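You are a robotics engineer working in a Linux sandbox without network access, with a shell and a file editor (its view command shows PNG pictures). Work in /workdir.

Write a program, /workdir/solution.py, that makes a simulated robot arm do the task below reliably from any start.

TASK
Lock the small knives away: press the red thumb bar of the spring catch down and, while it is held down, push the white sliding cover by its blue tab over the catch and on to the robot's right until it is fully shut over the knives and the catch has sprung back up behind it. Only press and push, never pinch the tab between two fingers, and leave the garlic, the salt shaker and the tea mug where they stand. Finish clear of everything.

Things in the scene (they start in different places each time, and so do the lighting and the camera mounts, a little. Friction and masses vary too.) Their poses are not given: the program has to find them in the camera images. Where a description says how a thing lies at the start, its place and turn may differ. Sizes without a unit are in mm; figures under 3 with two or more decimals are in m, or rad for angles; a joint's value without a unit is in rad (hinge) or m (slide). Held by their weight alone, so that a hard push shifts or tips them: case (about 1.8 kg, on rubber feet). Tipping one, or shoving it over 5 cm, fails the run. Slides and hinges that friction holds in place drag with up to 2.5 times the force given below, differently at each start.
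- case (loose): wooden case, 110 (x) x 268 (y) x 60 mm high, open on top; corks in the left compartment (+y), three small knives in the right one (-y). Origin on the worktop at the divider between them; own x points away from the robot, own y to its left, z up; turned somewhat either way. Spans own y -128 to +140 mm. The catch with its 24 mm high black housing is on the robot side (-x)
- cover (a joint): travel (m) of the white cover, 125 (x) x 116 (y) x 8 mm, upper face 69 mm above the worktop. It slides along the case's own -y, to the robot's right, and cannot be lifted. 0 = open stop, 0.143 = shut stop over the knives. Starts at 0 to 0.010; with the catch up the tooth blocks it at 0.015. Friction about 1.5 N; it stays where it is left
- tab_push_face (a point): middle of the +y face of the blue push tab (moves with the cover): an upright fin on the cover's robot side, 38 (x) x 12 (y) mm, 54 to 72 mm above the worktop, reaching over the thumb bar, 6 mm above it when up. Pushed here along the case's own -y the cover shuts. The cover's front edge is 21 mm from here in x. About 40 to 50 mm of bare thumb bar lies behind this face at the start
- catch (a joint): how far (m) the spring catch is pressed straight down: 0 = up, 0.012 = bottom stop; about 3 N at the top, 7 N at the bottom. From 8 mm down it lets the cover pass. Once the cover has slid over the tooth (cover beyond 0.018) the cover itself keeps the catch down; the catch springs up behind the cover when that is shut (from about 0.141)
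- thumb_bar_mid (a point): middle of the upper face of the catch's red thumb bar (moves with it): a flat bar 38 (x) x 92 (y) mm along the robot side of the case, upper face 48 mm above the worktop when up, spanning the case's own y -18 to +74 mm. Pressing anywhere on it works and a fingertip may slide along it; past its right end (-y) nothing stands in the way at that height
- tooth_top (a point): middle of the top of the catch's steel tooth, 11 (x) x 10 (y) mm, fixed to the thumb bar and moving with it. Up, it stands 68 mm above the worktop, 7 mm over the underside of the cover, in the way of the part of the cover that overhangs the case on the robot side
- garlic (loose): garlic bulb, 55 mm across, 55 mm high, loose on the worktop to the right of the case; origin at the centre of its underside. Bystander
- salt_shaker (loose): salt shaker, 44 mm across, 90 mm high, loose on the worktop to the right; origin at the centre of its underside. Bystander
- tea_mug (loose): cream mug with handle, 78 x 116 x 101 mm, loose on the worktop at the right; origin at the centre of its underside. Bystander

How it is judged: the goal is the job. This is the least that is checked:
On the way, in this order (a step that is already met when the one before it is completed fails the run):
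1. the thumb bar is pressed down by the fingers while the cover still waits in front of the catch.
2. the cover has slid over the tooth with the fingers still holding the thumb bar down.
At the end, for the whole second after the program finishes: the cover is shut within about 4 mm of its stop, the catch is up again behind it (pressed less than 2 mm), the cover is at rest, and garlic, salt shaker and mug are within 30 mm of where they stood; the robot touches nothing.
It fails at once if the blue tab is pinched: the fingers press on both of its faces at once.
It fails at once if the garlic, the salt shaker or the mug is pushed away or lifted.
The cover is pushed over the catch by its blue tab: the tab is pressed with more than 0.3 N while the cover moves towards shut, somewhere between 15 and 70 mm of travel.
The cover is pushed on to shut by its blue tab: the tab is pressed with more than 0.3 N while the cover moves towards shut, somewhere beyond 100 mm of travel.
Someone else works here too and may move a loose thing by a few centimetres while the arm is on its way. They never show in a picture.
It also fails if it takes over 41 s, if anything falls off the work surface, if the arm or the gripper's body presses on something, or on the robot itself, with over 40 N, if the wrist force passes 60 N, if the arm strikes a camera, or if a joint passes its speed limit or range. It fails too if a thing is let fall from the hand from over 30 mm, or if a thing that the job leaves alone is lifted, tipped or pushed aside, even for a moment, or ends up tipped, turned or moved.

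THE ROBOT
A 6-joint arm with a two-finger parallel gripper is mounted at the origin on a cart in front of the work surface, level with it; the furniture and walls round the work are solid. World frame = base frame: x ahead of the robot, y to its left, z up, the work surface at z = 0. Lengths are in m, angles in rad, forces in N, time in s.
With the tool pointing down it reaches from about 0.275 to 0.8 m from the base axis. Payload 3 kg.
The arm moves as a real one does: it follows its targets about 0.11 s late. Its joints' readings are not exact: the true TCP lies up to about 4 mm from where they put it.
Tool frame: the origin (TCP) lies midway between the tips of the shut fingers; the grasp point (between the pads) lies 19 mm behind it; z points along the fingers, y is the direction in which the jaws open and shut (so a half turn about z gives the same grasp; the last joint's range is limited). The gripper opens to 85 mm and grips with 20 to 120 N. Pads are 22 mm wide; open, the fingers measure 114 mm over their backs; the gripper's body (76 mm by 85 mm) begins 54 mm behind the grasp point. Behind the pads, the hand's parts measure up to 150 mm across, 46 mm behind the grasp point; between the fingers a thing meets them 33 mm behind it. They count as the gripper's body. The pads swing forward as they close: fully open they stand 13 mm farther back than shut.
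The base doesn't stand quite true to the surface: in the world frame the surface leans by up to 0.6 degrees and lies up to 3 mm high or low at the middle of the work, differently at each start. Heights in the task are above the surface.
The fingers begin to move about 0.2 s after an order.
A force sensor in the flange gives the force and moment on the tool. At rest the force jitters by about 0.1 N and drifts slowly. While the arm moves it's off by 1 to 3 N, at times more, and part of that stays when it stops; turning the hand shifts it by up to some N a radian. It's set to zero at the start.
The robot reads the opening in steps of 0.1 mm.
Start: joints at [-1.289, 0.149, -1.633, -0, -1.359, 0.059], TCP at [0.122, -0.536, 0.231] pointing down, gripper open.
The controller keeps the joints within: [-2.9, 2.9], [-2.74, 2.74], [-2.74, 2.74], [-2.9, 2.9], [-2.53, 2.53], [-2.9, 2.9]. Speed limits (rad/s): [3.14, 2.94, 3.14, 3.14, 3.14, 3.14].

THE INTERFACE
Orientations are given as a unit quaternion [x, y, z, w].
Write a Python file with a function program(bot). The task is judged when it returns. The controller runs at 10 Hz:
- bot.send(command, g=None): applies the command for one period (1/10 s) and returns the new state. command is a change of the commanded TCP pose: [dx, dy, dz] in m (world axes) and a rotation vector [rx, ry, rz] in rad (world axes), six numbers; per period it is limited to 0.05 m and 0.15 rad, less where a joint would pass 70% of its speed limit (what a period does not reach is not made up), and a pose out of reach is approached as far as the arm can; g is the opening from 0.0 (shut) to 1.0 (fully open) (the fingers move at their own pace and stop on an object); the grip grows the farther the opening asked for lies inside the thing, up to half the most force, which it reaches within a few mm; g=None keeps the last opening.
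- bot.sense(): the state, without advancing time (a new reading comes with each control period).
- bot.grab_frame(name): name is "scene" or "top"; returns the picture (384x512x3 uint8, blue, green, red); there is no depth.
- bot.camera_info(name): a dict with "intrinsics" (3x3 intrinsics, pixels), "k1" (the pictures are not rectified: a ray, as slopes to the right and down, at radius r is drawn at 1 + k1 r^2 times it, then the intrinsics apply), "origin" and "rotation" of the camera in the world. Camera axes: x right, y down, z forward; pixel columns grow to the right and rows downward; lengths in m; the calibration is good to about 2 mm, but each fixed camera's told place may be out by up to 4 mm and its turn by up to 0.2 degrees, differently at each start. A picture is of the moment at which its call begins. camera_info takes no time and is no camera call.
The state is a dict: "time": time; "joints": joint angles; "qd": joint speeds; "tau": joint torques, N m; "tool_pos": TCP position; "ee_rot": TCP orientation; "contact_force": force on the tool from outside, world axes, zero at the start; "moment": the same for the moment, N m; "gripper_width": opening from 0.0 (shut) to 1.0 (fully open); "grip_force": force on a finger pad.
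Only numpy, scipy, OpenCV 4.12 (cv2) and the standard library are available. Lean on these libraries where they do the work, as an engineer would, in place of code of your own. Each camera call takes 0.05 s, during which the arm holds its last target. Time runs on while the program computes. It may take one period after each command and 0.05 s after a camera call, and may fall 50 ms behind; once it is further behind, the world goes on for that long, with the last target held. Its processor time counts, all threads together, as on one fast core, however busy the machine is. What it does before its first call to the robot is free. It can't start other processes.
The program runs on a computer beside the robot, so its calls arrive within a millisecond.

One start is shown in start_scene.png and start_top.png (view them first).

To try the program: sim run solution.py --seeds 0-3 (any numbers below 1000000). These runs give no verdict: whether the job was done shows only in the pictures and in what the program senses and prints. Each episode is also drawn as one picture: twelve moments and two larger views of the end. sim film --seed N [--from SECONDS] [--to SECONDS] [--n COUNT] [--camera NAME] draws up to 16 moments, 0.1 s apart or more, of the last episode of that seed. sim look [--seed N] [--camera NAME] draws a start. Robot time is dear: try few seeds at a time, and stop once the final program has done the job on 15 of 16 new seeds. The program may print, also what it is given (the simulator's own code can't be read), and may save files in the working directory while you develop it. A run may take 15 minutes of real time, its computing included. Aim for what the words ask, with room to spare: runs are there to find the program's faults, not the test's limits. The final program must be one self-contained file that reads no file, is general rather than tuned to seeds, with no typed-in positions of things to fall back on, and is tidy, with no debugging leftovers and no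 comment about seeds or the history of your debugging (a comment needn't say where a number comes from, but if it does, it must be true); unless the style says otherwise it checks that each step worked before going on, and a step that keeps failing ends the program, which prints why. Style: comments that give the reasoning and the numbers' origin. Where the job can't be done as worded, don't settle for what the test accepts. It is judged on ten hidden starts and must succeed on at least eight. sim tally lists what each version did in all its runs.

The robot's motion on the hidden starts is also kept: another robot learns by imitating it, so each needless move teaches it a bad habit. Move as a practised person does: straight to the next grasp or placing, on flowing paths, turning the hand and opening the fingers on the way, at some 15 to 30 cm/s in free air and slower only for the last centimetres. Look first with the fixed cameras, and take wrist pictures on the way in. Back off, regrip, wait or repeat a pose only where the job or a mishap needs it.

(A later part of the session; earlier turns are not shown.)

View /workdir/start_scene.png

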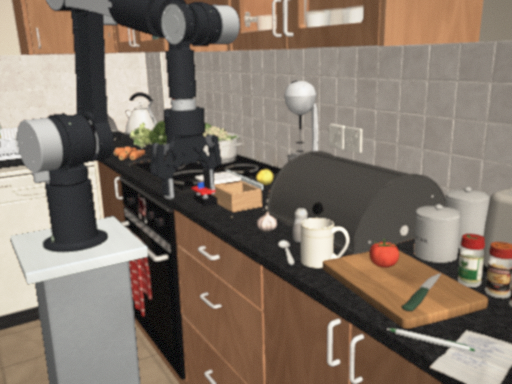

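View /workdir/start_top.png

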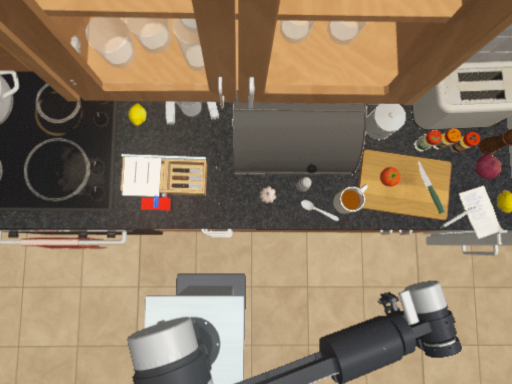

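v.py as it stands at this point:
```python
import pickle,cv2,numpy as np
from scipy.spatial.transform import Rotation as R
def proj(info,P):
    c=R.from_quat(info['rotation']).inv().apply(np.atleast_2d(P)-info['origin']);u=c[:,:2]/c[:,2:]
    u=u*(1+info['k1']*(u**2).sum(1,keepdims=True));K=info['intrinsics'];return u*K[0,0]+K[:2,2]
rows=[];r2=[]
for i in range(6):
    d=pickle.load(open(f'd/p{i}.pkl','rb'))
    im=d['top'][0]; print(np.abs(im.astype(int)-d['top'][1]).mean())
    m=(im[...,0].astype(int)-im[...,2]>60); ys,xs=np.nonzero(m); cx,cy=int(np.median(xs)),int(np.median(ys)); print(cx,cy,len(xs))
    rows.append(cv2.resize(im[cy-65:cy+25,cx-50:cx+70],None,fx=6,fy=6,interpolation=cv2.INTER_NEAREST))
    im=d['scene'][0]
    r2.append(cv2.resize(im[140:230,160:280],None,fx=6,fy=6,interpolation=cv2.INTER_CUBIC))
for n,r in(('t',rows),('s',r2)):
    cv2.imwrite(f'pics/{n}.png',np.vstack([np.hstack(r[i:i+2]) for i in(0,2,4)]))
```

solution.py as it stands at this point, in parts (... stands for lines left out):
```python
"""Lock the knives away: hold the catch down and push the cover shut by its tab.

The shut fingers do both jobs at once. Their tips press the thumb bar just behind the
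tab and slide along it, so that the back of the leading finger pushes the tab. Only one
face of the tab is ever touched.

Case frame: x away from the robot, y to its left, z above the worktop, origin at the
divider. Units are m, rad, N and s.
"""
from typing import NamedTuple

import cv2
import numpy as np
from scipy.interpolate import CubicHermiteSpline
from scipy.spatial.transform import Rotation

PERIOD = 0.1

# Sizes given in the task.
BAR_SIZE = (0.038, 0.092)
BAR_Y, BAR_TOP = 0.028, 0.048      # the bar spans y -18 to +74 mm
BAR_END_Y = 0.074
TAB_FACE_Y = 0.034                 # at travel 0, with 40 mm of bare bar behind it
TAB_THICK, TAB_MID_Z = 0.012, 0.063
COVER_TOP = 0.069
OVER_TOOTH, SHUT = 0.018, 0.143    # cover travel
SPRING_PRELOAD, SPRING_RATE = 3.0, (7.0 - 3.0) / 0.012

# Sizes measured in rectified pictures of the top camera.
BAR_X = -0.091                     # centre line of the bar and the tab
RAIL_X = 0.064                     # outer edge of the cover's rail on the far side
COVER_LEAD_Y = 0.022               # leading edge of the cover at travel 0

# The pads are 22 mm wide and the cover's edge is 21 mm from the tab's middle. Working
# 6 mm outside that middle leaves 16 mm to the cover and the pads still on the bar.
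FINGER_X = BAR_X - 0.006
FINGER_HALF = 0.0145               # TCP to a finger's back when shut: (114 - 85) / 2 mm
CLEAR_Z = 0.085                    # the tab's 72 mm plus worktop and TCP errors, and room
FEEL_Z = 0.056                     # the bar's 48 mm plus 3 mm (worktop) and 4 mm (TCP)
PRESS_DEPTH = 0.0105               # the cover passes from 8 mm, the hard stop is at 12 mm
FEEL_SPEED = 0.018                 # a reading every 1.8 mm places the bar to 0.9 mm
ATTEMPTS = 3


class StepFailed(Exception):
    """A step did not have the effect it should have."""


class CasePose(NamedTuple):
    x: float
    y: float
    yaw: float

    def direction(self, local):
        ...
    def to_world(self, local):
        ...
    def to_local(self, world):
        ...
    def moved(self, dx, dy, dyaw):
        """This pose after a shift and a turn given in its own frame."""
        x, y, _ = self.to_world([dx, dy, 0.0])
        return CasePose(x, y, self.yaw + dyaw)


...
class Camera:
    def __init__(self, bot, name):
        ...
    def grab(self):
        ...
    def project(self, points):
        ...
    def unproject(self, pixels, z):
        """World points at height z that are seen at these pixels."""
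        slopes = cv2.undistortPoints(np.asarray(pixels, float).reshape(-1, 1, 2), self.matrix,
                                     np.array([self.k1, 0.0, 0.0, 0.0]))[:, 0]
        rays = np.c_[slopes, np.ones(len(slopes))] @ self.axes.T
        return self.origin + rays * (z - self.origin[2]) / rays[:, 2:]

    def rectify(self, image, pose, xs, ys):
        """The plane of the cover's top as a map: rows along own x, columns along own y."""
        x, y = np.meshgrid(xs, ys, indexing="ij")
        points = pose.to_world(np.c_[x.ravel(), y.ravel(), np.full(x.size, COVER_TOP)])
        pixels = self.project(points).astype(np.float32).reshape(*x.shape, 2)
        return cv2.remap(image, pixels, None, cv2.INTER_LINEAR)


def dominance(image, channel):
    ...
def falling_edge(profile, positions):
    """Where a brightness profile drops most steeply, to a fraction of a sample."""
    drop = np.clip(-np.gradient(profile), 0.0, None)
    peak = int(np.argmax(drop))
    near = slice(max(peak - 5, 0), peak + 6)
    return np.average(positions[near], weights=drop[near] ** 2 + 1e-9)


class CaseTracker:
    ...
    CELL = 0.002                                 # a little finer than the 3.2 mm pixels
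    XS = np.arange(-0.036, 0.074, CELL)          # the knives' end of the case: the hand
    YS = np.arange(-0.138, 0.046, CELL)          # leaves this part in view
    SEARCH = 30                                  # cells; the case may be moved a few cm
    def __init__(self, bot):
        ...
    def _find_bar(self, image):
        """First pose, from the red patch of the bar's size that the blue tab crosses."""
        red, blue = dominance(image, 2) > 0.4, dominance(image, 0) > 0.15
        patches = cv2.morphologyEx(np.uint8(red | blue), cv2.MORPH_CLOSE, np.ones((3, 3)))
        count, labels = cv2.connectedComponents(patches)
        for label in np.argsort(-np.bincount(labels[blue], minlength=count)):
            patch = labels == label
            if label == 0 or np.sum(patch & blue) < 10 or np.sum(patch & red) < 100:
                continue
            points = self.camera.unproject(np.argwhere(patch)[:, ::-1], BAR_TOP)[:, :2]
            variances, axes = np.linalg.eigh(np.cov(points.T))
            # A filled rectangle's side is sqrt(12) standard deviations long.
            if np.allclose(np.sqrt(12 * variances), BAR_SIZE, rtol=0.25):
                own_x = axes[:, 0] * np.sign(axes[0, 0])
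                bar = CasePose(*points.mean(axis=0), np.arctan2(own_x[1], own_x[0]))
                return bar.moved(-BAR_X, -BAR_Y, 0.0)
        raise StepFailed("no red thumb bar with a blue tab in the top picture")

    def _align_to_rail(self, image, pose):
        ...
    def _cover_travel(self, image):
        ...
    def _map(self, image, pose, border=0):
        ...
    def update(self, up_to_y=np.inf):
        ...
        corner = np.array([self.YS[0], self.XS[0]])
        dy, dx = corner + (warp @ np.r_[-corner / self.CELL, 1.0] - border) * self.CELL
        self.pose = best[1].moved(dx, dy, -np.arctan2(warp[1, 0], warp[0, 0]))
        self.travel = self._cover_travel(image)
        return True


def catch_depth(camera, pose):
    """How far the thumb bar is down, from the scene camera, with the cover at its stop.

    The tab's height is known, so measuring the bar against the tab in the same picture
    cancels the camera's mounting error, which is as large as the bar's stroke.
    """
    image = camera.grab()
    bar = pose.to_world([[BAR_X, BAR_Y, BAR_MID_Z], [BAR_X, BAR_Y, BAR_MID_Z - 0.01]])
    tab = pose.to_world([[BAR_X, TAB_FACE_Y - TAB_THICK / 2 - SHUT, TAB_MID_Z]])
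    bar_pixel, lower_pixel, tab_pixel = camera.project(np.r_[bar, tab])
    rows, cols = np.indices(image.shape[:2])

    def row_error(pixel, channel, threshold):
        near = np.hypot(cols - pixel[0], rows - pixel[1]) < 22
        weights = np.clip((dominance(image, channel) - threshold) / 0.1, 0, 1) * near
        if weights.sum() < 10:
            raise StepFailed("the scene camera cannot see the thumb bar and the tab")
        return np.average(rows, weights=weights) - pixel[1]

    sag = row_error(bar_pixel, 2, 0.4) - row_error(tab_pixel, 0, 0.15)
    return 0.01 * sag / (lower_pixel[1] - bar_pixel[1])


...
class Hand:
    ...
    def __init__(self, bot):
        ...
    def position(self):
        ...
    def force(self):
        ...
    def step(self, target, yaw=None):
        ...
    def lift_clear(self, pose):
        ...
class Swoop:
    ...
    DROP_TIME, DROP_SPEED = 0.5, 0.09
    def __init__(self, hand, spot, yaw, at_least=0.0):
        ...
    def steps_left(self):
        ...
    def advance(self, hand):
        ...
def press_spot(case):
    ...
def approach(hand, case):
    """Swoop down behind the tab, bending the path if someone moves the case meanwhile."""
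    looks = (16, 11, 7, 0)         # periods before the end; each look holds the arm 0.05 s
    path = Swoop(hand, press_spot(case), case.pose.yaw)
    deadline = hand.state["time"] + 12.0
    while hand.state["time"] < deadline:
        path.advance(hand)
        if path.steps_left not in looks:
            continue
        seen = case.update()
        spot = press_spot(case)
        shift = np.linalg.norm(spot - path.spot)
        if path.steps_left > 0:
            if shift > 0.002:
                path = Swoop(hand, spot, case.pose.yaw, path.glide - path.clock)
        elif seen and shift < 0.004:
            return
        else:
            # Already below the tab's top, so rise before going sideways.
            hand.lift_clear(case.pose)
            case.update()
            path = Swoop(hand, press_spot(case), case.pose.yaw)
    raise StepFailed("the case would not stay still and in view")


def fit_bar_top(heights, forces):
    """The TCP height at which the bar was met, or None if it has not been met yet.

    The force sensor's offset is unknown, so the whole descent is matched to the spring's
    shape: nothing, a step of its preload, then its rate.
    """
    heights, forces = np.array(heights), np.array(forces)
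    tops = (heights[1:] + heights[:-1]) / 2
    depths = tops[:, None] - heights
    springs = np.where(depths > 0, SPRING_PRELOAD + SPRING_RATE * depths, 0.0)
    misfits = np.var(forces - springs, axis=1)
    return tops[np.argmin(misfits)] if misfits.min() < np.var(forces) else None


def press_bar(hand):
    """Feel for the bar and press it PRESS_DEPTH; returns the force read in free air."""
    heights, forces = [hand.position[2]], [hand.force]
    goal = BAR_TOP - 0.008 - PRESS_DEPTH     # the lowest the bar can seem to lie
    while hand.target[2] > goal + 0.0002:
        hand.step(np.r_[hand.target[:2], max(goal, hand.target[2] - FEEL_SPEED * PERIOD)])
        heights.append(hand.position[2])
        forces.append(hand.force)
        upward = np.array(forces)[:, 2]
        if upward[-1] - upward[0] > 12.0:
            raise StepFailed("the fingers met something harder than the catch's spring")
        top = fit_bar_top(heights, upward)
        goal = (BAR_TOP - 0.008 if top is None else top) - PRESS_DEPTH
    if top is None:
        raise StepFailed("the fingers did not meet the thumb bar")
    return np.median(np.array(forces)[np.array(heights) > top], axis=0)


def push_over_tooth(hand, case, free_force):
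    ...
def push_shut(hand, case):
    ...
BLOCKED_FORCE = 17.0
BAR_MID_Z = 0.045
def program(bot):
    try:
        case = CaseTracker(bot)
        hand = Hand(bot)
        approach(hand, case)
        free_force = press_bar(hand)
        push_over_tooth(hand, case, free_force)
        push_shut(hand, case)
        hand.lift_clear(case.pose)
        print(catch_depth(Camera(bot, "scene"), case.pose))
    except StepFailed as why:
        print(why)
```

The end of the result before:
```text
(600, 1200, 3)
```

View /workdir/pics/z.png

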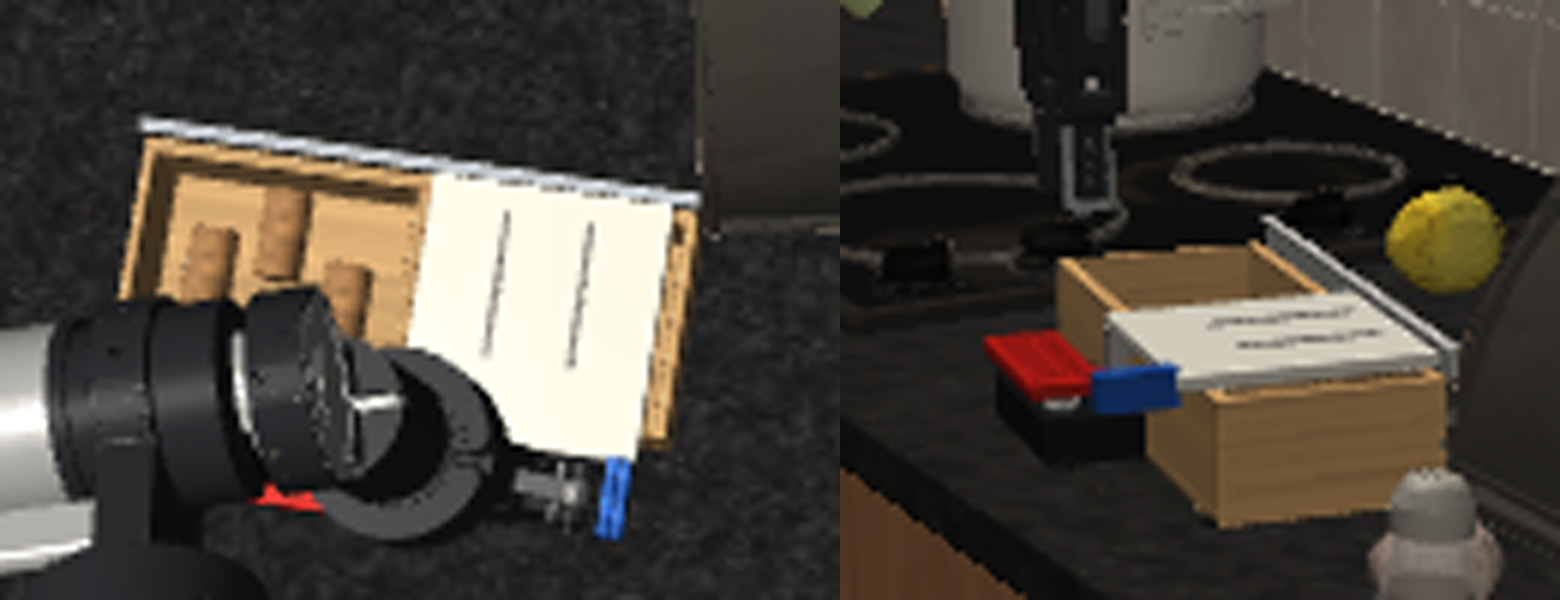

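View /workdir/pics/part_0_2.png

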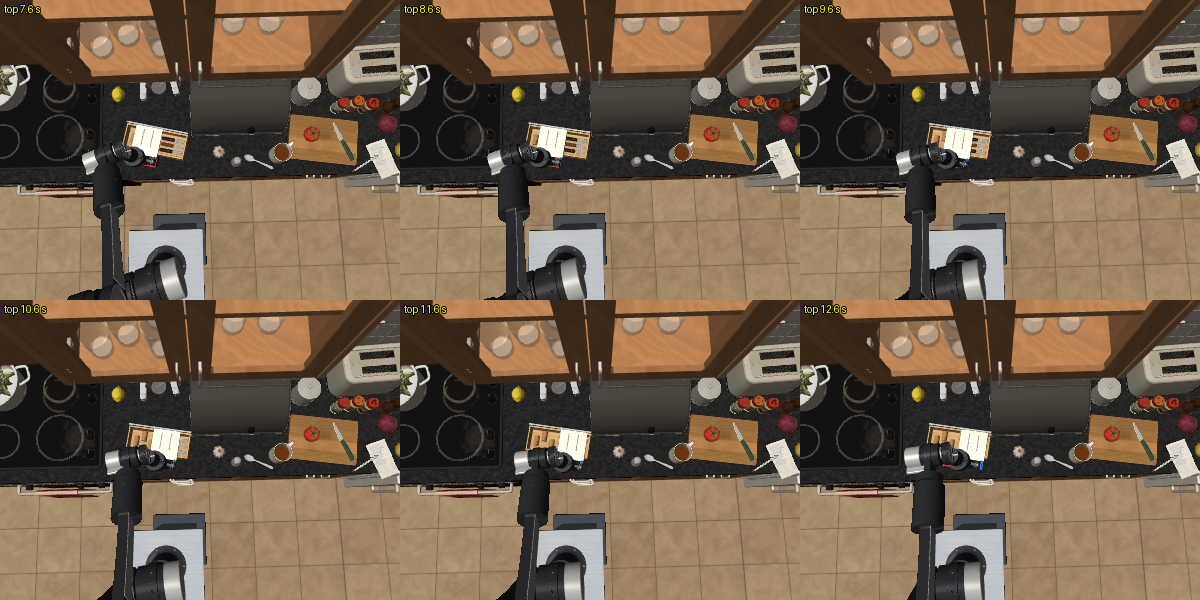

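```bash
cd /workdir; cat > solution.py <<'E'
"""Lock the knives away: hold the catch down and push the cover shut by its tab.

The case slips on the worktop at 6 to 10 N, about what the cover's drag and a fingertip
sliding on the pressed bar add up to. So the hand works like a thumb and a forefinger:

1. The shut fingers press the thumb bar down just behind the tab.
2. They open while the hand advances half as fast. The rear finger stands still on the
   bar, holding both catch and case, and the front one pushes the cover over the tooth.
3. The hand rises off the bar and the fingers shut again, just behind the tab.
4. They push the cover to its stop on a falling line, so that their friction on the tab
   presses the case onto its feet.

Both fingers stay on the tab's +y side throughout, so it cannot be pinched.

Case frame: x away from the robot, y to its left, z above the worktop, origin at the
divider. Units are m, rad, N and s.
"""
from typing import NamedTuple

import cv2
import numpy as np
from scipy.interpolate import CubicHermiteSpline
from scipy.spatial.transform import Rotation

PERIOD = 0.1
ATTEMPTS = 3
LAST_START = 26.0                  # an attempt begun later might not end within the 41 s

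# Figures from the task description.
BAR_SIZE = (0.038, 0.092)
BAR_Y, BAR_END_Y = 0.028, 0.074    # the bar spans y -18 to +74 mm
BAR_TOP = 0.048
TAB_FACE_Y = 0.034                 # at travel 0, with 40 mm of bare bar behind it
TAB_THICK, TAB_MID_Z = 0.012, 0.063
COVER_TOP = 0.069
CASE_END_Y = -0.128
OVER_TOOTH, SHUT = 0.018, 0.143    # cover travel
SPRING_PRELOAD, SPRING_RATE = 3.0, (7.0 - 3.0) / 0.012
FULL_OPENING = 0.085
FINGER_THICK = 0.0145              # (114 mm over the backs - 85 mm opening) / 2

# Figures measured in rectified pictures of the top camera.
BAR_X = -0.091                     # centre line of the bar and the tab
RAIL_X = 0.064                     # outer edge of the cover's rail on the far side
COVER_LEAD_Y = 0.022               # leading edge of the cover at travel 0

# The pads are 22 mm wide and the cover's edge is 21 mm from the tab's middle. Working
# 6 mm outside that middle leaves 16 mm to the cover and the pads still on the bar.
FINGER_X = BAR_X - 0.006
LEAN = np.radians(4)               # the rear fingertip is the lower, so it alone presses
CLEAR_Z = 0.085                    # the tab's 72 mm plus worktop and TCP errors, and room
FEEL_Z = 0.056                     # just over the bar's 48 + 3 (worktop) + 4 mm (TCP)
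FEEL_SPEED = 0.018                 # a reading every 1.8 mm places the bar to 0.9 mm
PRESS_DEPTH = 0.0105               # the cover passes from 8 mm, the hard stop is at 12 mm


class StepFailed(Exception):
    """A step did not have the effect it should have."""


class CasePose(NamedTuple):
    x: float
    y: float
    yaw: float

    @property
    def ahead(self):
        """The direction in which the cover shuts."""
        return np.array([np.sin(self.yaw), -np.cos(self.yaw), 0.0])

    def to_world(self, local):
        return Rotation.from_euler("z", self.yaw).apply(local) + [self.x, self.y, 0.0]

    def moved(self, dx, dy, dyaw):
        """This pose after a shift and a turn given in its own frame."""
        x, y, _ = self.to_world([dx, dy, 0.0])
        return CasePose(x, y, self.yaw + dyaw)


# ------------------------------------------------------------------------------ seeing

class Camera:
    def __init__(self, bot, name):
        info = bot.camera_info(name)
        self.bot, self.name = bot, name
        self.matrix = np.asarray(info["intrinsics"], float)
        self.k1 = float(info["k1"])
        self.origin = np.asarray(info["origin"], float)
        self.axes = Rotation.from_quat(info["rotation"]).as_matrix()

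    def grab(self):
        return self.bot.grab_frame(self.name).astype(np.float32)

    def project(self, points):
        rays = (points - self.origin) @ self.axes
        slopes = rays[:, :2] / rays[:, 2:]
        slopes *= 1 + self.k1 * np.sum(slopes**2, axis=1, keepdims=True)
        return slopes @ self.matrix[:2, :2].T + self.matrix[:2, 2]

    def unproject(self, pixels, z):
        """World points at height z that are seen at these pixels."""
        slopes = cv2.undistortPoints(np.array(pixels, float).reshape(-1, 1, 2), self.matrix,
                                     np.array([self.k1, 0.0, 0.0, 0.0]))[:, 0]
        rays = np.c_[slopes, np.ones(len(slopes))] @ self.axes.T
        return self.origin + rays * (z - self.origin[2]) / rays[:, 2:]

    def rectify(self, image, pose, xs, ys):
        """The plane of the cover's top as a map: rows along own x, columns along own y."""
        x, y = np.meshgrid(xs, ys, indexing="ij")
        points = pose.to_world(np.c_[x.ravel(), y.ravel(), np.full(x.size, COVER_TOP)])
        pixels = self.project(points).astype(np.float32).reshape(*x.shape, 2)
        return cv2.remap(image, pixels, None, cv2.INTER_LINEAR)


def red_and_blue(image):
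    """Masks of the bar's red and the tab's blue.

    Each channel's lead over the others is taken as a share of the brightest, which does
    not change with the lighting; the offset keeps the noise in dark pixels out.
    """
    blue, green, red = cv2.split(image)
    scale = np.maximum(np.maximum(blue, green), red) + 30.0
    return (red - np.maximum(blue, green) > 0.4 * scale,
            blue - np.maximum(red, green) > 0.15 * scale)


def falling_edge(profile, positions):
    """Where a brightness profile drops most steeply, to a fraction of a sample."""
    drop = np.clip(-np.gradient(profile), 0.0, None)
    peak = int(np.argmax(drop))
    near = slice(max(peak - 5, 0), peak + 6)
    return np.average(positions[near], weights=drop[near] ** 2 + 1e-9)


class CaseTracker:
    """The case's pose and the cover's travel, from the top camera.

    The first picture shows everything. Later the hand hides the catch, so the case is
    followed by its far side and its right end, against what the first picture showed.
    """

    CELL = 0.002                             # a little finer than the 3.2 mm pixels
    XS = np.arange(-0.036, 0.074, CELL)      # the knives' end of the case, which the hand
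    YS = np.arange(-0.138, 0.046, CELL)      # leaves in view from above the thumb bar
    STRIP_YS = np.arange(0.060, -0.160, -0.001)

    def __init__(self, bot):
        self.camera = Camera(bot, "top")
        image = self.camera.grab()
        self.pose = self._find_bar(image)
        for _ in range(2):
            # The 268 mm long rail gives a truer yaw than the bar: turn about the bar to it.
            self.rail_x, turn = self._rail(image)
            self.pose = self.pose.moved(BAR_X, BAR_Y, turn).moved(-BAR_X, -BAR_Y, 0.0)
        whiteness, self.end_y = self._strip(image)
        if max(abs(self.rail_x - RAIL_X), abs(self.end_y - CASE_END_Y)) > 0.008:
            raise StepFailed("the case's outline is not where its thumb bar puts it")
        # Halfway between the cover, at the strip's start, and the wood that fills most of it.
        self.white_level = (whiteness[:20].mean() + np.median(whiteness)) / 2
        self.travel = self._travel(whiteness)
        self.template = self._map(image, self.pose)

    def _find_bar(self, image):
        """A first pose, from the red patch of the bar's size that the blue tab crosses."""
        red, blue = red_and_blue(image)
        patches = cv2.morphologyEx(np.uint8(red | blue), cv2.MORPH_CLOSE, np.ones((3, 3)))
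        _, labels = cv2.connectedComponents(patches)
        for label in np.intersect1d(labels[red], labels[blue]):
            pixels = np.argwhere(labels == label)[:, ::-1]
            if len(pixels) < 100:            # the bar fills over 300
                continue
            points = self.camera.unproject(pixels, BAR_TOP)[:, :2]
            variances, axes = np.linalg.eigh(np.cov(points.T))
            # A filled rectangle's side is sqrt(12) standard deviations long.
            if np.allclose(np.sqrt(12 * variances), BAR_SIZE, rtol=0.25):
                own_x = axes[:, 0] * np.sign(axes[0, 0])
                bar = CasePose(*points.mean(axis=0), np.arctan2(own_x[1], own_x[0]))
                return bar.moved(-BAR_X, -BAR_Y, 0.0)
        raise StepFailed("no red thumb bar with a blue tab in the top picture")

    def _rail(self, image):
        """The rail's outer edge in the present pose's frame: its x at y = 0, and its turn."""
        xs = RAIL_X + np.arange(-0.025, 0.025, 0.001)
        ys = np.arange(-0.110, 0.125, 0.005)
        # The rail is pale in every channel; worktop, wood and fruit are dark in some.
        strip = self.camera.rectify(image, self.pose, xs, ys).min(axis=2)
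        edge = np.array([falling_edge(column, xs) for column in strip.T])
        # Medians pass over stretches that the arm hides; a fit to the rest adds precision.
        slope, offset = siegelslopes(edge, ys)
        good = np.abs(edge - offset - slope * ys) < 0.002
        if good.mean() < 0.5:
            raise StepFailed("the case's rail is out of sight")
        slope, offset = np.polyfit(ys[good], edge[good], 1)
        return offset, -np.arctan(slope)

    def _strip(self, image):
        """Whiteness along a knife-free strip of the case, and the y at which the case ends."""
        strip = self.camera.rectify(image, self.pose, np.arange(0.030, 0.049, 0.002),
                                    self.STRIP_YS)
        blue, _, red = strip.mean(axis=0).T
        near_end = self.STRIP_YS < CASE_END_Y + 0.025
        # Cover and wood are both bright in red, and only the cover in 2 blue - red.
        return 2 * blue - red, falling_edge(red[near_end], self.STRIP_YS[near_end])

    def _travel(self, whiteness):
        """The cover's leading edge is where the white ends."""
        white = np.flatnonzero((whiteness > self.white_level) & (self.STRIP_YS > CASE_END_Y))
        if len(white) < 10:
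            raise StepFailed("the cover is out of sight")
        pair = [white[-1] + 1, white[-1]]
        return COVER_LEAD_Y - np.interp(self.white_level, whiteness[pair], self.STRIP_YS[pair])

    def _map(self, image, pose, border=0):
        xs = self.XS[0] + self.CELL * np.arange(-border, len(self.XS) + border)
        ys = self.YS[0] + self.CELL * np.arange(-border, len(self.YS) + border)
        return self.camera.rectify(image, pose, xs, ys).mean(axis=2)

    def search(self):
        """Find the still open case within 6 cm; False, pose unchanged, if it is hidden."""
        image = self.camera.grab()
        reach, best_score, best = 30, -1.0, self.pose
        for turn in (0.0, -0.12, 0.12):
            pose = self.pose.moved(0.0, 0.0, turn)
            scores = cv2.matchTemplate(self._map(image, pose, reach), self.template,
                                       cv2.TM_CCOEFF_NORMED)
            _, score, _, (col, row) = cv2.minMaxLoc(scores)
            if score > best_score:
                dx, dy = (np.array([row, col]) - reach) * self.CELL
                best_score, best = score, pose.moved(dx, dy, 0.0)

        # Fine alignment. The warp takes template cells (column, row) to the new map's.
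        border = 8
        try:
            score, warp = cv2.findTransformECC(
                self.template, self._map(image, best, border),
                np.float32([[1, 0, border], [0, 1, border]]), cv2.MOTION_EUCLIDEAN,
                (cv2.TERM_CRITERIA_COUNT | cv2.TERM_CRITERIA_EPS, 30, 1e-4), None, 3)
        except cv2.error:
            return False
        if score < 0.9:                      # a clear view scores over 0.99
            return False
        corner = np.array([self.YS[0], self.XS[0]])
        dy, dx = corner + (warp @ np.r_[-corner / self.CELL, 1.0] - border) * self.CELL
        self.pose = best.moved(dx, dy, -np.arctan2(warp[1, 0], warp[0, 0]))
        return True

    def measure(self):
        """Read the cover's travel, after following any small slip of the case."""
        image = self.camera.grab()
        rail_x, turn = self._rail(image)
        self.pose = self.pose.moved(rail_x - self.rail_x, 0.0, turn)
        self.pose = self.pose.moved(0.0, self._strip(image)[1] - self.end_y, 0.0)
        self.travel = self._travel(self._strip(image)[0])


def catch_depth(camera, case):
    """How far the thumb bar is down, seen from the side with the cover near its stop.

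    The tab's height is known, so measuring the bar against the tab in the same picture
    cancels the camera's mounting error, which is as large as the bar's stroke.
    """
    bar_z = BAR_TOP - 0.003        # the red patch takes in the bar's sides too
    bar, bar_1cm_down, tab = camera.project(case.pose.to_world([
        [BAR_X, BAR_Y, bar_z], [BAR_X, BAR_Y, bar_z - 0.01],
        [BAR_X, TAB_FACE_Y - TAB_THICK / 2 - case.travel, TAB_MID_Z]]))
    errors = []
    for mask, expected in zip(red_and_blue(camera.grab()), (bar, tab)):
        offsets = np.argwhere(mask)[:, ::-1] - expected
        offsets = offsets[np.linalg.norm(offsets, axis=1) < 22]
        if len(offsets) < 10:
            raise StepFailed("the scene camera cannot see the thumb bar and the tab")
        errors.append(offsets[:, 1].mean())
    return 0.01 * (errors[0] - errors[1]) / (bar_1cm_down[1] - bar[1])


# ------------------------------------------------------------------------------ moving

class Hand:
    """The gripper, pointing down but for LEAN, commanded by position, yaw and opening."""

    def __init__(self, bot):
        self.bot = bot
        self.state = bot.sense()
        self.target, self.velocity = self.position, np.zeros(3)
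        self.attitude = Rotation.from_quat(self.state["ee_rot"])
        tool_x = self.attitude.apply([1, 0, 0])
        self.yaw, self.yaw_rate = np.arctan2(tool_x[1], tool_x[0]), 0.0
        self.lean, self.opening = 0.0, 0.0

    @property
    def position(self):
        return np.array(self.state["tool_pos"], float)

    @property
    def force(self):
        return np.array(self.state["contact_force"], float)

    def step(self, target, yaw=None, opening=None):
        """One period. At the case's yaw the jaws open along the cover's slide."""
        yaw = self.yaw if yaw is None else yaw
        self.opening = self.opening if opening is None else opening
        self.lean = min(self.lean + 0.004, LEAN)      # eased in over the first 2 s
        attitude = Rotation.from_euler("xz", [np.pi - self.lean, yaw])
        shift, turn = target - self.target, (attitude * self.attitude.inv()).as_rotvec()
        self.state = self.bot.send(np.r_[shift, turn], self.opening / FULL_OPENING)
        self.velocity, self.yaw_rate = shift / PERIOD, (yaw - self.yaw) / PERIOD
        self.target, self.yaw, self.attitude = np.array(target), yaw, attitude

    def lift_clear(self, pose):
        """Ease off the tab and rise in one arc, until the scene camera sees under the tips."""
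        start, steps = self.target, 7
        rise = np.array([0.0, 0.0, 0.125 - start[2]])
        for u in np.arange(1, steps + 1) / steps:
            self.step(start - 0.010 * (1 - (1 - u) ** 4) * pose.ahead + u * u * (3 - 2 * u) * rise)


class Swoop:
    """One smooth path from the hand's present motion down to a spot behind the tab.

    Sideways motion ends at CLEAR_Z, and the descent carries on from there, slowing to
    FEEL_SPEED at FEEL_Z.
    """

    DROP_TIME, DROP_SPEED = 0.5, 0.09

    def __init__(self, hand, spot, yaw, at_least=0.0):
        # A cubic peaks at 1.5 times its mean speed, 0.3 m/s; short moves take up to 0.8 s.
        distance = np.linalg.norm(spot[:2] - hand.target[:2])
        glide = max(at_least, distance / 0.2, min(0.8, 0.3 + distance / 0.06))
        self.glide = np.ceil(glide / PERIOD - 1e-6) * PERIOD
        self.spot, self.clock = spot, 0.0
        self.across = CubicHermiteSpline(
            [0, self.glide], [np.r_[hand.target[:2], hand.yaw], np.r_[spot[:2], yaw]],
            [np.r_[hand.velocity[:2], hand.yaw_rate], np.zeros(3)])
        entry = np.clip(2 * (hand.target[2] - CLEAR_Z) / self.glide, 0.0, self.DROP_SPEED)
        self.height = CubicHermiteSpline(
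            [0, self.glide, self.glide + self.DROP_TIME], [hand.target[2], CLEAR_Z, FEEL_Z],
            [hand.velocity[2], -entry, -FEEL_SPEED])

    @property
    def steps_left(self):
        return round((self.glide + self.DROP_TIME - self.clock) / PERIOD)

    def advance(self, hand):
        self.clock += PERIOD
        x, y, yaw = self.across(min(self.clock, self.glide))
        hand.step(np.array([x, y, self.height(self.clock)]), yaw, opening=0.0)


def behind_tab(case, gap):
    """Where the shut fingers stand with this gap to the tab."""
    return case.pose.to_world([FINGER_X, TAB_FACE_Y - case.travel + FINGER_THICK + gap, 0.0])


def landing_gap(case):
    """Shares the bare bar evenly between the gap to the tab and the rear pad's foothold."""
    return (BAR_END_Y - 0.004 - (TAB_FACE_Y - case.travel + FINGER_THICK)) / 2


def approach(hand, case):
    """Swoop down behind the tab, bending the path if someone moves the case meanwhile."""
    looks = (16, 11, 7, 0)         # periods before the end; each look holds the arm 0.05 s
    gap = landing_gap(case)
    path = Swoop(hand, behind_tab(case, gap), case.pose.yaw)
    while path.steps_left > 0:
        path.advance(hand)
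        if path.steps_left in looks:
            seen = case.search()
            spot = behind_tab(case, gap)
            shift = np.linalg.norm(spot - path.spot)
            if path.steps_left > 0 and shift > 0.002:
                path = Swoop(hand, spot, case.pose.yaw, path.glide - path.clock)
    # By the last look the tips are below the tab's top, too low to go sideways.
    if not seen or shift > 0.004:
        raise StepFailed("the case was moved or hidden as the fingers came down")


def fit_bar_top(heights, forces):
    """The TCP height at which the bar was met, or None if it has not been met yet.

    The force sensor's offset is unknown, so the whole descent is matched to the spring's
    shape: nothing, a step of its preload, then its rate.
    """
    heights, forces = np.array(heights), np.array(forces)
    tops = (heights[1:] + heights[:-1]) / 2
    depths = tops[:, None] - heights
    springs = np.where(depths > 0, SPRING_PRELOAD + SPRING_RATE * depths, 0.0)
    misfits = np.var(forces - springs, axis=1)
    return tops[np.argmin(misfits)] if misfits.min() < np.var(forces) else None


def press_bar(hand):
    """Feel for the bar and press it by PRESS_DEPTH; returns the TCP height of its top."""
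    lowest = BAR_TOP - 0.008
    heights, forces = [hand.position[2]], [hand.force[2]]
    top, goal = None, lowest - PRESS_DEPTH
    while hand.target[2] > goal + 0.0002:
        hand.step(np.r_[hand.target[:2], max(goal, hand.target[2] - FEEL_SPEED * PERIOD)])
        heights.append(hand.position[2])
        forces.append(hand.force[2])
        if forces[-1] - forces[0] > 12.0:      # the spring never gives more than 7 N
            raise StepFailed("the fingers met something harder than the catch's spring")
        top = fit_bar_top(heights, forces)
        goal = max(top or lowest, lowest) - PRESS_DEPTH
    if top is None:
        raise StepFailed("the fingers did not meet the thumb bar")
    return top


def standing_shift(pose, opening):
    """How the TCP must move from shut to this opening for the rear fingertip to stay put.

    Each pad swings on an arc. A 57 mm link that starts 6 mm inside the vertical gives the
    stated 13 mm of drawing back at full opening.
    """
    link, inset = 0.057, 0.006
    drawn_back = np.sqrt(link**2 - inset**2) - np.sqrt(link**2 - (opening / 2 - inset) ** 2)
    return opening / 2 * pose.ahead + [0.0, 0.0, opening / 2 * np.sin(LEAN) - drawn_back]


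def spread_over_tooth(hand, case):
    """Open the front finger against the tab until the cover is seen well over the tooth.

    Returns the TCP's place along the slide at which shut fingers bring the cover to its
    stop. It is counted from the finger touching the tab, so camera and arm errors cancel.
    """
    pose, start = case.pose, hand.target
    well_over = OVER_TOOTH + 0.010
    first_look = landing_gap(case) + well_over + 0.002 - case.travel
    while hand.opening < FULL_OPENING - 0.010:
        # The fingers answer about one period later than the arm, so their order runs ahead.
        hand.step(start + standing_shift(pose, hand.opening), opening=hand.opening + 0.006)
        opening = hand.state["gripper_width"] * FULL_OPENING
        if opening < first_look:
            continue
        case.measure()
        if case.travel > well_over:
            hand.step(start + standing_shift(pose, hand.opening), opening=hand.opening - 0.012)
            return None
        if np.hypot(case.pose.x - pose.x, case.pose.y - pose.y) > 0.006:
            break
    raise StepFailed("the cover did not pass over the tooth")
E
python3 - <<'E'
s=open('/workdir/solution.py').read()
s=s.replace("from scipy.spatial.transform import Rotation\n","from scipy.spatial.transform import Rotation\nfrom scipy.stats import siegelslopes\n")
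s=s.replace("""            hand.step(start + standing_shift(pose, hand.opening), opening=hand.opening - 0.012)
            return None
""","""            return hand.position @ case.pose.ahead + opening / 2 + SHUT - case.travel
""")
s+='''

def hop_off_bar(hand, pose, bar_top):
    """Rise off the bar and shut the fingers, advancing so the front one waits at the tab.

    Rubbing up the tab would lighten the case and let it slip, so the front finger falls
    4 mm behind. The hop ends going down, 8 mm over where the bar's top was.
    """
    wide, steps = hand.opening, 6
    start = hand.target + standing_shift(pose, wide) - standing_shift(pose, wide - SPREAD_STEP)
    height = CubicHermiteSpline([0, 0.7, 1], [start[2], bar_top + 0.011, bar_top + 0.008],
                                [0.04, 0.0, -0.012])
    for k in range(steps):
        u = k / (steps - 1)
        place = start + (u * wide / 2 - 0.004 * min(k / 2, 1.0)) * pose.ahead
        hand.step(np.r_[place[:2], height(u)], opening=wide * max(1 - (k + 1) / (steps - 1), 0.0))


def push_shut(hand, pose, stop):
    """Push the tab to `stop`, creeping over the last 5 mm, until the stop is felt.

    If it is not felt within 8 mm more, the cameras decide whether the cover is shut.
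    """
    speed, creep, drags = max(hand.velocity @ pose.ahead, 0.0), 0.015, []
    # Over 10 cm the tips sink under 2 cm. They are past the bar's end before they are down
    # at its level, and stay 1 cm over the 24 mm high housing.
    floor = hand.target[2] - 0.021
    while (left := stop - hand.target @ pose.ahead) > -0.008:
        braking = np.sqrt(creep**2 + 2 * 0.12 * max(left - 0.008, 0.0))
        speed = min(speed + 0.025, 0.12, braking)
        place = hand.target + speed * PERIOD * pose.ahead
        hand.step(np.r_[place[:2], max(place[2] - (0.006 + 0.08 * speed) * PERIOD, floor)])
        drags.append(-hand.force @ pose.ahead)
        # A rise of 3.5 N stands clear of the sensor's noise.
        if left < 0.005 and drags[-1] - np.median(drags[-8:]) > 3.5:
            return


def shut_cover(hand, case):
    """One try at the job, from wherever the cover stands."""
    if case.travel < OVER_TOOTH:
        approach(hand, case)
        bar_top = press_bar(hand)
        stop = spread_over_tooth(hand, case)
        hop_off_bar(hand, case.pose, bar_top)
    else:
        # An earlier try left the cover holding the catch down, so only the push remains.
        path = Swoop(hand, behind_tab(case, 0.012), case.pose.yaw)
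        while path.steps_left > 0:
            path.advance(hand)
        stop = behind_tab(case, case.travel - SHUT) @ case.pose.ahead
    push_shut(hand, case.pose, stop)


def check_locked(case, side_camera):
    if case.travel < SHUT - 0.004:
        raise StepFailed(f"the cover stands {(SHUT - case.travel) * 1e3:.0f} mm short of shut")
    # The cover holds the catch 7 mm down until it lets it go: decide at half of that.
    if catch_depth(side_camera, case) > 0.0035:
        raise StepFailed("the catch has not sprung up behind the cover")


def lock_case(bot):
    case, side_camera, hand = CaseTracker(bot), Camera(bot, "scene"), Hand(bot)
    for attempt in range(1, ATTEMPTS + 1):
        try:
            try:
                shut_cover(hand, case)
            finally:
                hand.lift_clear(case.pose)
            case.measure()
            check_locked(case, side_camera)
            return
        except StepFailed as why:
            if attempt == ATTEMPTS or hand.state["time"] > LAST_START:
                raise
            print(f"Trying again: {why}.")
            if case.travel < OVER_TOOTH:
                case.search()
            case.measure()


def program(bot):
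    try:
        lock_case(bot)
        print("The cover is shut and the catch is up.")
    except StepFailed as why:
        print(f"Stopped: {why}.")
'''
s=s.replace("opening=hand.opening + 0.006)","opening=hand.opening + SPREAD_STEP)")
s=s.replace("\n\n\nclass StepFailed","\nSPREAD_STEP = 0.006                # opening added per period: the tab moves at 6 cm/s\n\n\nclass StepFailed")
open('/workdir/solution.py','w').write(s)
E
cat > t.py <<'E'
import pickle,glob,time,numpy as np,solution as S
np.set_printoptions(precision=1,suppress=True)
class B:
    def camera_info(s,n):return s.info
    def grab_frame(s,n):return s.im
def show(t):
    return np.r_[t.pose.to_world([S.BAR_X,S.BAR_Y,0])[:2]*1e3,np.degrees(t.pose.yaw),t.travel*1e3]
for i in range(6):
    d=pickle.load(open(f'd/p{i}.pkl','rb'));b=B();b.info=d['top_info']
    b.im=d['top'][0];t0=time.process_time();t=S.CaseTracker(b);print(i,show(t),time.process_time()-t0,t.rail_x,t.end_y,t.white_level)
for f in glob.glob('d/r_*'):
    d=pickle.load(open(f,'rb'));b=B();b.info=d['top'];b.im=d['fr'][0][2];t=S.CaseTracker(b);print(f,show(t))
    for n,s,T in d['fr'][1:-1]:
        b.im=T;t.search();a=show(t);t0=time.process_time();t.measure();print(a,show(t),time.process_time()-t0)
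    for b.im in d['fr'][-1][2],d['end']['top']:t.measure();print(show(t))
E
python3 t.py
cat > wrap.txt <<'E'

_program = program
def program(bot):
    import pickle,sys
    log=[];fr=[];poses=[]
    class P:
        def __getattr__(s,n): return getattr(bot,n)
        def send(s,c,g=None):
            st=bot.send(c,g)
            f=sys._getframe(2); log.append((np.array(c),st,f.f_code.co_name));return st
        def grab_frame(s,n):
            st=bot.sense();im=bot.grab_frame(n);fr.append((n,st,im));return im
    def hook(name):
        u=getattr(CaseTracker,name)
        def up(self):
            r=u(self);poses.append((bot.sense()['time'],r,tuple(self.pose),self.travel));return r
        setattr(CaseTracker,name,up)
    hook('search');hook('measure')
    cd=catch_depth;deps=[]
    def cd2(*a):
        deps.append(cd(*a));return deps[-1]
    globals()['catch_depth']=cd2
    s0=bot.sense()
    _program(P())
    t=bot.sense()['time']
    end={n:bot.grab_frame(n) for n in('top','scene')}
    name='d/r_%d.pkl'%(bot.camera_info('top')['origin'][0]*1e5)
    pickle.dump(dict(s0=s0,log=log,fr=fr,poses=poses,end=end,top=bot.camera_info('top'),scene=bot.camera_info('scene')),open(name,'wb'))
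    p0=[p for p in poses if p[1] is not None][-1][2]
    print(name,t,'catch',np.round(np.array(deps)*1e3,1),'slip/yaw/travel',[(round(1e3*float(np.hypot(p[2][0]-p0[0],p[2][1]-p0[1])),1),round(float(np.degrees(p[2][2]-p0[2])),1),round(float(p[3])*1e3,1)) for p in poses if p[1] is None])
E
cat > a.py <<'E'
import pickle,numpy as np,sys,solution as S
np.set_printoptions(precision=1,suppress=True,linewidth=200)
for f in sys.argv[1:]:
    d=pickle.load(open(f,'rb'));print(f)
    for t,r,p,tr in d['poses']:print('  look %.2f'%t,r,np.r_[p[0]*1e3,p[1]*1e3,np.degrees(p[2]),tr*1e3])
    P=S.CasePose(*[p for p in d['poses'] if p[1] is not None][-1][2]);c=d['s0']['tool_pos'].copy();f0=None
    M=S.Rotation.from_euler('z',-P.yaw);L=lambda w:M.apply(w-[P.x,P.y,0])*1e3
    for cm,s,n in d['log']:
        c=c+cm[:3]
        if f0 is None and n=='press_bar':f0=s['contact_force']
        if f0 is not None:print('%.2f %-10s'%(s['time'],n[:10]),L(c),L(s['tool_pos']),M.apply(s['contact_force']-f0),'%.0f'%(s['gripper_width']*85))
E
rm d/r_*; cat solution.py wrap.txt > dev.py; sim run dev.py --seeds 2-3;python3 a.py d/r_*
```

```text
0 [423.9  79.3  13.5   4.6] 0.009723002999999952 0.06390721729055929 -0.1282734745139751 130.17154
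1 [414.6 118.9   9.2   5. ] 0.007230752000000118 0.06323604595822922 -0.12946520960671554 105.19885
2 [499.2 117.5 -11.2  10.3] 0.006826542999999852 0.06468674957927757 -0.12962598715536996 122.044754
3 [430.5  86.7 -13.3   7.6] 0.007068972000000118 0.06437901274476232 -0.1290575374875683 135.26514
4 [462.4 136.4  -4.1   3.6] 0.008379853000000104 0.06432094283477757 -0.12886163228069533 150.5348
5 [478.1 118.2  -6.9   8.4] 0.007366433000000061 0.0641271593639791 -0.12955860075135367 138.66025
d/r_29258.pkl [430.5  86.7 -13.3   7.6]
[430.5  86.7 -13.3   7.6] [430.5  86.6 -13.3   7.6] 0.0023565910000000745
[447.2  78.1 -13.4   7.6] [447.3  77.6 -13.2   7.5] 0.0020782710000000204
[447.2  78.1 -13.4   7.5] [447.3  77.6 -13.3   7.5] 0.002001321000000056
[447.2  78.1 -13.4   7.5] [447.3  77.6 -13.3   7.5] 0.001992570999999943
[447.2  78.1 -13.4   7.5] [447.3  77.6 -13.3   7.5] 0.0019007310000000999
[440.3  49.8  -7.8  13.5]
[439.3  47.   -7.3  13.4]
d/r_29674.pkl [423.9  79.3  13.5   4.6]
[411.3 100.   13.7   4.6] [411.3 100.   13.5   4.3] 0.0019170809999999872
[411.3  99.9  13.7   4.3] [411.3 100.   13.5   4.3] 0.0018851509999999738
[411.3 100.   13.7   4.3] [411.3 100.   13.5   4.2] 0.0019154009999999833
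[411.3 100.   13.7   4.2] [411.3 100.   13.5   4.2] 0.0019373000000000307
[411.3 100.1  13.5  44.4]
[412.1  94.   14.6 144.1]
seed 2: ran (11.35 s)
  peaks (forces smoothed over 0.04 s; joint_speed as a share of its limit): {'wrist_N': 18.33, 'joint_speed': 0.27}; upsets: ['case was moved 19 mm at 3.0 s']
  printed:
    The cover is shut and the catch is up.
    d/r_29258.pkl 9.95 catch [-4.2] slip/yaw/travel [(0.2, 0.1, 31.4), (1.5, 0.3, 144.8)]
seed 3: ran (11.1 s)
  peaks (forces smoothed over 0.04 s; joint_speed as a share of its limit): {'wrist_N': 14.65, 'joint_speed': 0.28}; upsets: ['case was moved 25 mm at 2.5 s']
  printed:
    The cover is shut and the catch is up.
    d/r_29674.pkl 9.7 catch [1.4] slip/yaw/travel [(0.2, -0.1, 35.9), (0.8, -0.0, 144.3)]
seed 2 drawn, picture: /workdir/pics/film_15_2.png
seed 3 drawn, picture: /workdir/pics/film_15_3.png
2 run
d/r_29258.pkl
  look 2.70 True [512.7  38.6 -13.3   7.6]
  look 3.25 True [529.2  29.7 -13.4   7.6]
  look 3.50 True [529.2  29.7 -13.4   7.6]
  look 3.95 True [529.2  29.7 -13.4   7.6]
  look 4.70 True [529.2  29.7 -13.4   7.6]
  look 6.65 None [529.4  29.6 -13.3  31.4]
  look 9.90 None [529.2  28.2 -13.1 144.8]
4.80 press_bar  [-97.   55.5  54.2] [-97.7  57.1  56.3] [0. 0. 0.] 0
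4.90 press_bar  [-97.   55.5  52.4] [-97.2  56.7  55. ] [-0.2 -0.4  0.1] 0
5.00 press_bar  [-97.   55.5  50.6] [-97.   56.1  53.2] [-0.7 -0.2 -0.9] 0
5.10 press_bar  [-97.   55.5  48.8] [-96.9  55.6  51.2] [ 0.2 -0.6 -0.6] 0
5.20 press_bar  [-97.   55.5  47. ] [-96.9  55.4  49.3] [-0.5 -0.1 -0.3] 0
5.30 press_bar  [-97.   55.5  45.2] [-96.9  55.3  47.6] [-1.7  0.3  2.4] 0
5.40 press_bar  [-97.   55.5  43.4] [-96.9  55.3  45.9] [-2.5  0.5  3.6] 0
5.50 press_bar  [-97.   55.5  41.6] [-96.8  55.3  44.1] [-3.1  0.   4. ] 0
5.60 press_bar  [-97.   55.5  39.8] [-96.9  55.3  42.2] [-2.9  1.1  4.7] 0
5.70 press_bar  [-97.   55.5  38. ] [-96.9  55.3  40.4] [-2.4  0.8  5.6] 0
5.80 spread_ove [-97.   55.5  38. ] [-96.9  55.3  38.9] [-2.5  0.9  5.9] 0
5.90 spread_ove [-97.   52.5  38.4] [-96.9  55.1  38.4] [-3.   4.2  6.3] 0
6.00 spread_ove [-97.   49.5  38.7] [-97.1  52.1  37.3] [-0.7  5.7  6.2] 6
6.10 spread_ove [-97.   46.5  38.9] [-97.3  48.9  36.1] [-3.5 12.6 15.3] 12
6.20 spread_ove [-97.   43.5  38.8] [-97.2  46.1  36.2] [-4.8 11.9 17.1] 18
6.30 spread_ove [-97.   40.5  38.7] [-97.2  43.2  36.1] [-2.4 11.2 13.6] 24
6.40 spread_ove [-97.   37.5  38.3] [-97.2  40.1  35.9] [-4.  11.3 14.8] 30
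6.50 spread_ove [-97.   34.5  37.8] [-97.2  37.1  35.6] [-4.5 11.  15.3] 36
6.60 spread_ove [-97.   31.5  37.1] [-97.2  34.2  35. ] [-5.1 10.7 16.4] 42
6.75 hop_off_ba [-97.   28.5  36.2] [-97.4  30.4  34. ] [ 2.9 -1.4  3.6] 53
6.85 hop_off_ba [-97.   25.1  44.9] [-97.2  28.5  34.4] [-3.2  6.6  3.1] 54
6.95 hop_off_ba [-97.   21.7  53.2] [-96.   25.9  40.5] [-0.3  4.4  3.2] 44
7.05 hop_off_ba [-97.   16.3  58.7] [-97.1  20.7  48.8] [-1.   0.3 -0.4] 33
7.15 hop_off_ba [-96.9  10.9  58.9] [-96.6  15.7  56. ] [0.5 0.4 1.1] 22
7.25 hop_off_ba [-96.9   5.5  56.5] [-96.2  10.4  58.3] [-1.2 -0.5  0.6] 11
7.35 push_shut  [-96.9  -2.4  55.2] [-97.7   3.8  56.7] [-1.7  0.7 -0.4] 0
7.45 push_shut  [-96.9 -12.8  53.8] [-98.   -3.6  55.3] [-2.3  4.8  4.3] -0
7.55 push_shut  [-96.9 -24.8  52.2] [-97.6 -13.1  54.2] [-0.9  5.1  5.6] -0
7.65 push_shut  [-96.9 -36.8  50.7] [-97.5 -24.4  52.8] [-0.6  4.5  5. ] -0
7.75 push_shut  [-96.9 -48.2  49.2] [-97.6 -36.1  51.3] [-0.2  5.2  3.8] -0
7.85 push_shut  [-96.8 -58.4  47.7] [-97.7 -47.2  49.7] [-1.2  3.7  4.5] -0
7.95 push_shut  [-96.8 -67.3  46.4] [-97.8 -57.3  48.2] [-1.2  4.2  4.9] -0
8.05 push_shut  [-96.8 -74.9  45.2] [-97.8 -66.5  46.9] [-0.7  5.7  5.4] -0
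8.15 push_shut  [-96.8 -81.1  44.1] [-97.6 -74.4  45.7] [-0.9  4.   5.1] -0
8.25 push_shut  [-96.8 -86.1  43.1] [-97.4 -81.   44.6] [-1.7  5.1  4.6] -0
8.35 push_shut  [-96.8 -89.6  42.3] [-97.1 -86.   43.6] [-1.3  4.9  4.6] -0
8.45 push_shut  [-96.8 -91.6  41.5] [-97.  -89.6  42.7] [0.1 4.1 4. ] -0
8.55 push_shut  [-96.8 -93.1  40.8] [-96.8 -91.8  42.1] [-1.1  4.5  3.8] -0
8.65 push_shut  [-96.8 -94.6  40.1] [-96.6 -93.3  41.7] [-1.3  4.1  4.3] -0
8.75 push_shut  [-96.8 -96.1  39.3] [-96.5 -94.7  41.2] [-1.4  4.4  3.6] -0
8.85 push_shut  [-96.8 -97.6  38.6] [-96.3 -96.2  40.8] [-1.7  4.4  4.5] -0
8.95 push_shut  [-96.8 -99.1  37.9] [-96.1 -97.6  40.3] [-1.8  4.6  3.8] -0
9.05 push_shut  [ -96.8 -100.6   37.2] [-95.9 -99.3  39.9] [-1.2  3.2  3.3] -0
9.15 push_shut  [ -96.8 -102.1   36.5] [ -95.6 -100.5   39.5] [-1.5  8.2  6.4] -0
9.25 lift_clear [-96.8 -97.5  41.4] [ -95.3 -101.    39.5] [-1.9  8.1  7.3] -0
9.35 lift_clear [-96.8 -94.7  54. ] [ -96.1 -100.9   40.1] [ 3.6  4.5 -3.3] -0
9.45 lift_clear [-96.8 -93.2  71.3] [-100.9 -101.1   47.8] [ 0.1  3.1 -3.7] -0
9.55 lift_clear [-96.8 -92.4  90.2] [-101.1 -100.6   64.2] [ 0.3 -0.  -1.5] -0
9.65 lift_clear [-96.8 -92.2 107.4] [ -99.7 -100.1   83.3] [ 1.4 -1.5  0.5] 0
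9.75 lift_clear [-96.8 -92.1 120.1] [ -98.9 -100.2  100.7] [ 0.3 -1.  -0.3] 0
9.85 lift_clear [-96.8 -92.1 125. ] [-98.3 -99.9 113.7] [-0.4 -0.5 -0.3] 0
d/r_29674.pkl
  look 2.60 True [506.3  94.2  13.7   4.6]
  look 3.15 True [506.3  94.2  13.7   4.6]
  look 3.60 True [506.3  94.2  13.6   4.6]
  look 4.35 True [506.3  94.2  13.7   4.6]
  look 6.50 None [506.3  94.1  13.5  35.9]
  look 9.65 None [506.4  93.4  13.6 144.3]
4.45 press_bar  [-97.   56.9  54.2] [-96.8  56.8  56.4] [0. 0. 0.] 0
4.55 press_bar  [-97.   56.9  52.4] [-96.6  56.8  55.1] [ 0.4  0.3 -0.1] 0
4.65 press_bar  [-97.   56.9  50.6] [-96.7  56.8  53.2] [ 0.7  0.7 -0.2] 0
4.75 press_bar  [-97.   56.9  48.8] [-96.9  56.8  51.2] [ 0.9  0.3 -0.5] 0
4.85 press_bar  [-97.   56.9  47. ] [-96.9  56.8  49.3] [ 0.6  1.2 -0.9] 0
4.95 press_bar  [-97.   56.9  45.2] [-97.   56.8  47.5] [-0.1  0.6 -0.6] 0
5.05 press_bar  [-97.   56.9  43.4] [-97.   56.8  45.7] [ 1.  -0.1 -1.1] 0
5.15 press_bar  [-97.   56.9  41.6] [-97.   56.8  44. ] [0.5 0.4 1.6] 0
5.25 press_bar  [-97.   56.9  39.8] [-97.   56.8  42.3] [-0.1  0.4  2.3] 0
5.35 press_bar  [-97.   56.9  38. ] [-97.   56.8  40.4] [0.3 0.7 2.9] 0
5.45 press_bar  [-97.   56.9  36.2] [-97.   56.8  38.6] [0.1 0.4 4.1] 0
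5.55 press_bar  [-97.   56.9  34.4] [-96.9  56.8  36.8] [0.1 0.2 3.8] -0
5.65 spread_ove [-97.   56.9  34.4] [-96.9  56.8  35.2] [0.5 0.7 4.6] -0
5.75 spread_ove [-97.   53.9  34.8] [-96.9  56.8  34.9] [0.8 0.9 5.1] -0
5.85 spread_ove [-97.   50.9  35.1] [-97.   55.7  34.8] [ 1.5 -1.4  4.8] 6
5.95 spread_ove [-97.   47.9  35.3] [-97.2  53.5  34.6] [1.4 6.3 5.7] 12
6.05 spread_ove [-97.   44.9  35.2] [-97.3  50.9  34.4] [0.4 9.  5.8] 18
6.15 spread_ove [-97.   41.9  35. ] [-97.3  47.9  34. ] [ 1.3 10.2  4.3] 24
6.25 spread_ove [-97.   38.9  34.7] [-97.4  44.3  33.6] [1.2 9.7 5. ] 30
6.35 spread_ove [-97.   35.9  34.2] [-97.4  40.6  33.3] [ 1.9 10.6  3.6] 36
6.45 spread_ove [-97.   32.9  33.5] [-97.5  37.   32.9] [1.7 9.4 4.4] 42
6.60 hop_off_ba [-97.   29.9  32.6] [-97.7  32.6  32.3] [ 2.4 -2.3  3.9] 53
6.70 hop_off_ba [-97.   26.5  41.3] [-97.4  30.   33.2] [-2.8  9.1  1.3] 54
6.80 hop_off_ba [-97.   23.1  49.6] [-97.4  26.4  38.9] [ 1.1  0.5 -2. ] 43
6.90 hop_off_ba [-97.   17.7  55. ] [-100.4   21.5   46.1] [ 1.   0.5 -1.6] 33
7.00 hop_off_ba [-97.   12.3  55.3] [-100.    16.3   52.2] [ 1.1 -0.2 -0.4] 22
7.10 hop_off_ba [-97.    6.9  52.8] [-98.2  10.9  54.6] [ 1.3  0.2 -1.2] 11
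7.20 push_shut  [-97.1  -1.   51.6] [-98.4   5.5  54.6] [ 1.1  0.5 -0.9] 0
7.30 push_shut  [-97.1 -11.4  50.2] [-98.1  -1.7  54.3] [-2.5  4.8  2.1] -0
7.40 push_shut  [-97.1 -23.4  48.6] [-97.3 -11.6  52.4] [-1.1  5.3  2.8] -0
7.50 push_shut  [-97.1 -35.4  47. ] [-96.8 -23.3  50.4] [1.7 4.4 3.9] -0
7.60 push_shut  [-97.2 -46.2  45.6] [-96.7 -35.3  48.3] [0.6 4.4 4.3] -0
7.70 push_shut  [-97.2 -55.7  44.2] [-96.9 -46.2  46.4] [0.9 4.  3.6] -0
7.80 push_shut  [-97.2 -63.9  42.9] [-97.2 -55.8  44.8] [0.2 3.  3.9] -0
7.90 push_shut  [-97.2 -70.9  41.8] [-97.3 -63.9  43.4] [0.  4.  4.7] -0
8.00 push_shut  [-97.2 -76.5  40.7] [-97.4 -70.8  42.2] [0.2 4.6 3.4] -0
8.10 push_shut  [-97.3 -80.7  39.8] [-97.5 -76.3  41.1] [0.9 4.1 3.3] -0
8.20 push_shut  [-97.3 -83.5  39. ] [-97.5 -80.4  40.1] [0.1 3.6 2.7] -0
8.30 push_shut  [-97.3 -85.   38.3] [-97.5 -83.2  39.3] [0.5 4.3 3.8] -0
8.40 push_shut  [-97.3 -86.5  37.5] [-97.5 -84.8  38.6] [0.4 3.4 3.4] -0
8.50 push_shut  [-97.3 -88.   36.8] [-97.4 -86.7  38. ] [0.2 4.1 3. ] -0
8.60 push_shut  [-97.3 -89.5  36.1] [-97.4 -88.1  37.3] [0.9 4.5 2.8] -0
8.70 push_shut  [-97.3 -91.   35.4] [-97.4 -89.7  36.5] [0.9 3.5 1.5] -0
8.80 push_shut  [-97.3 -92.5  34.7] [-97.4 -91.2  35.8] [0.7 3.7 1.7] -0
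8.90 push_shut  [-97.3 -94.   33.9] [-97.1 -92.4  35.3] [ 0.6 11.   8.1] -0
9.00 lift_clear [-97.3 -89.4  39. ] [-96.9 -92.9  35.3] [-0.6 10.9  8.1] -0
9.10 lift_clear [-97.3 -86.6  52. ] [-97.5 -92.7  36.9] [ 2.9  2.7 -5.2] -0
9.20 lift_clear [-97.3 -85.1  69.8] [-100.   -91.3   47.6] [ 0.5  0.2 -1.6] 0
9.30 lift_clear [-97.3 -84.4  89.2] [-99.1 -90.5  65.7] [ 0.2 -0.4 -0. ] 0
9.40 lift_clear [-97.3 -84.1 106.9] [-98.2 -90.5  85.4] [ 0.4 -0.1 -0.3] 0
9.50 lift_clear [-97.3 -84.  119.9] [-97.8 -90.8 103.3] [ 1.5 -1.7  1.1] 0
9.60 lift_clear [-97.3 -84.  125. ] [-97.5 -90.8 116.6] [ 0.4 -0.4  0.4] 0
```

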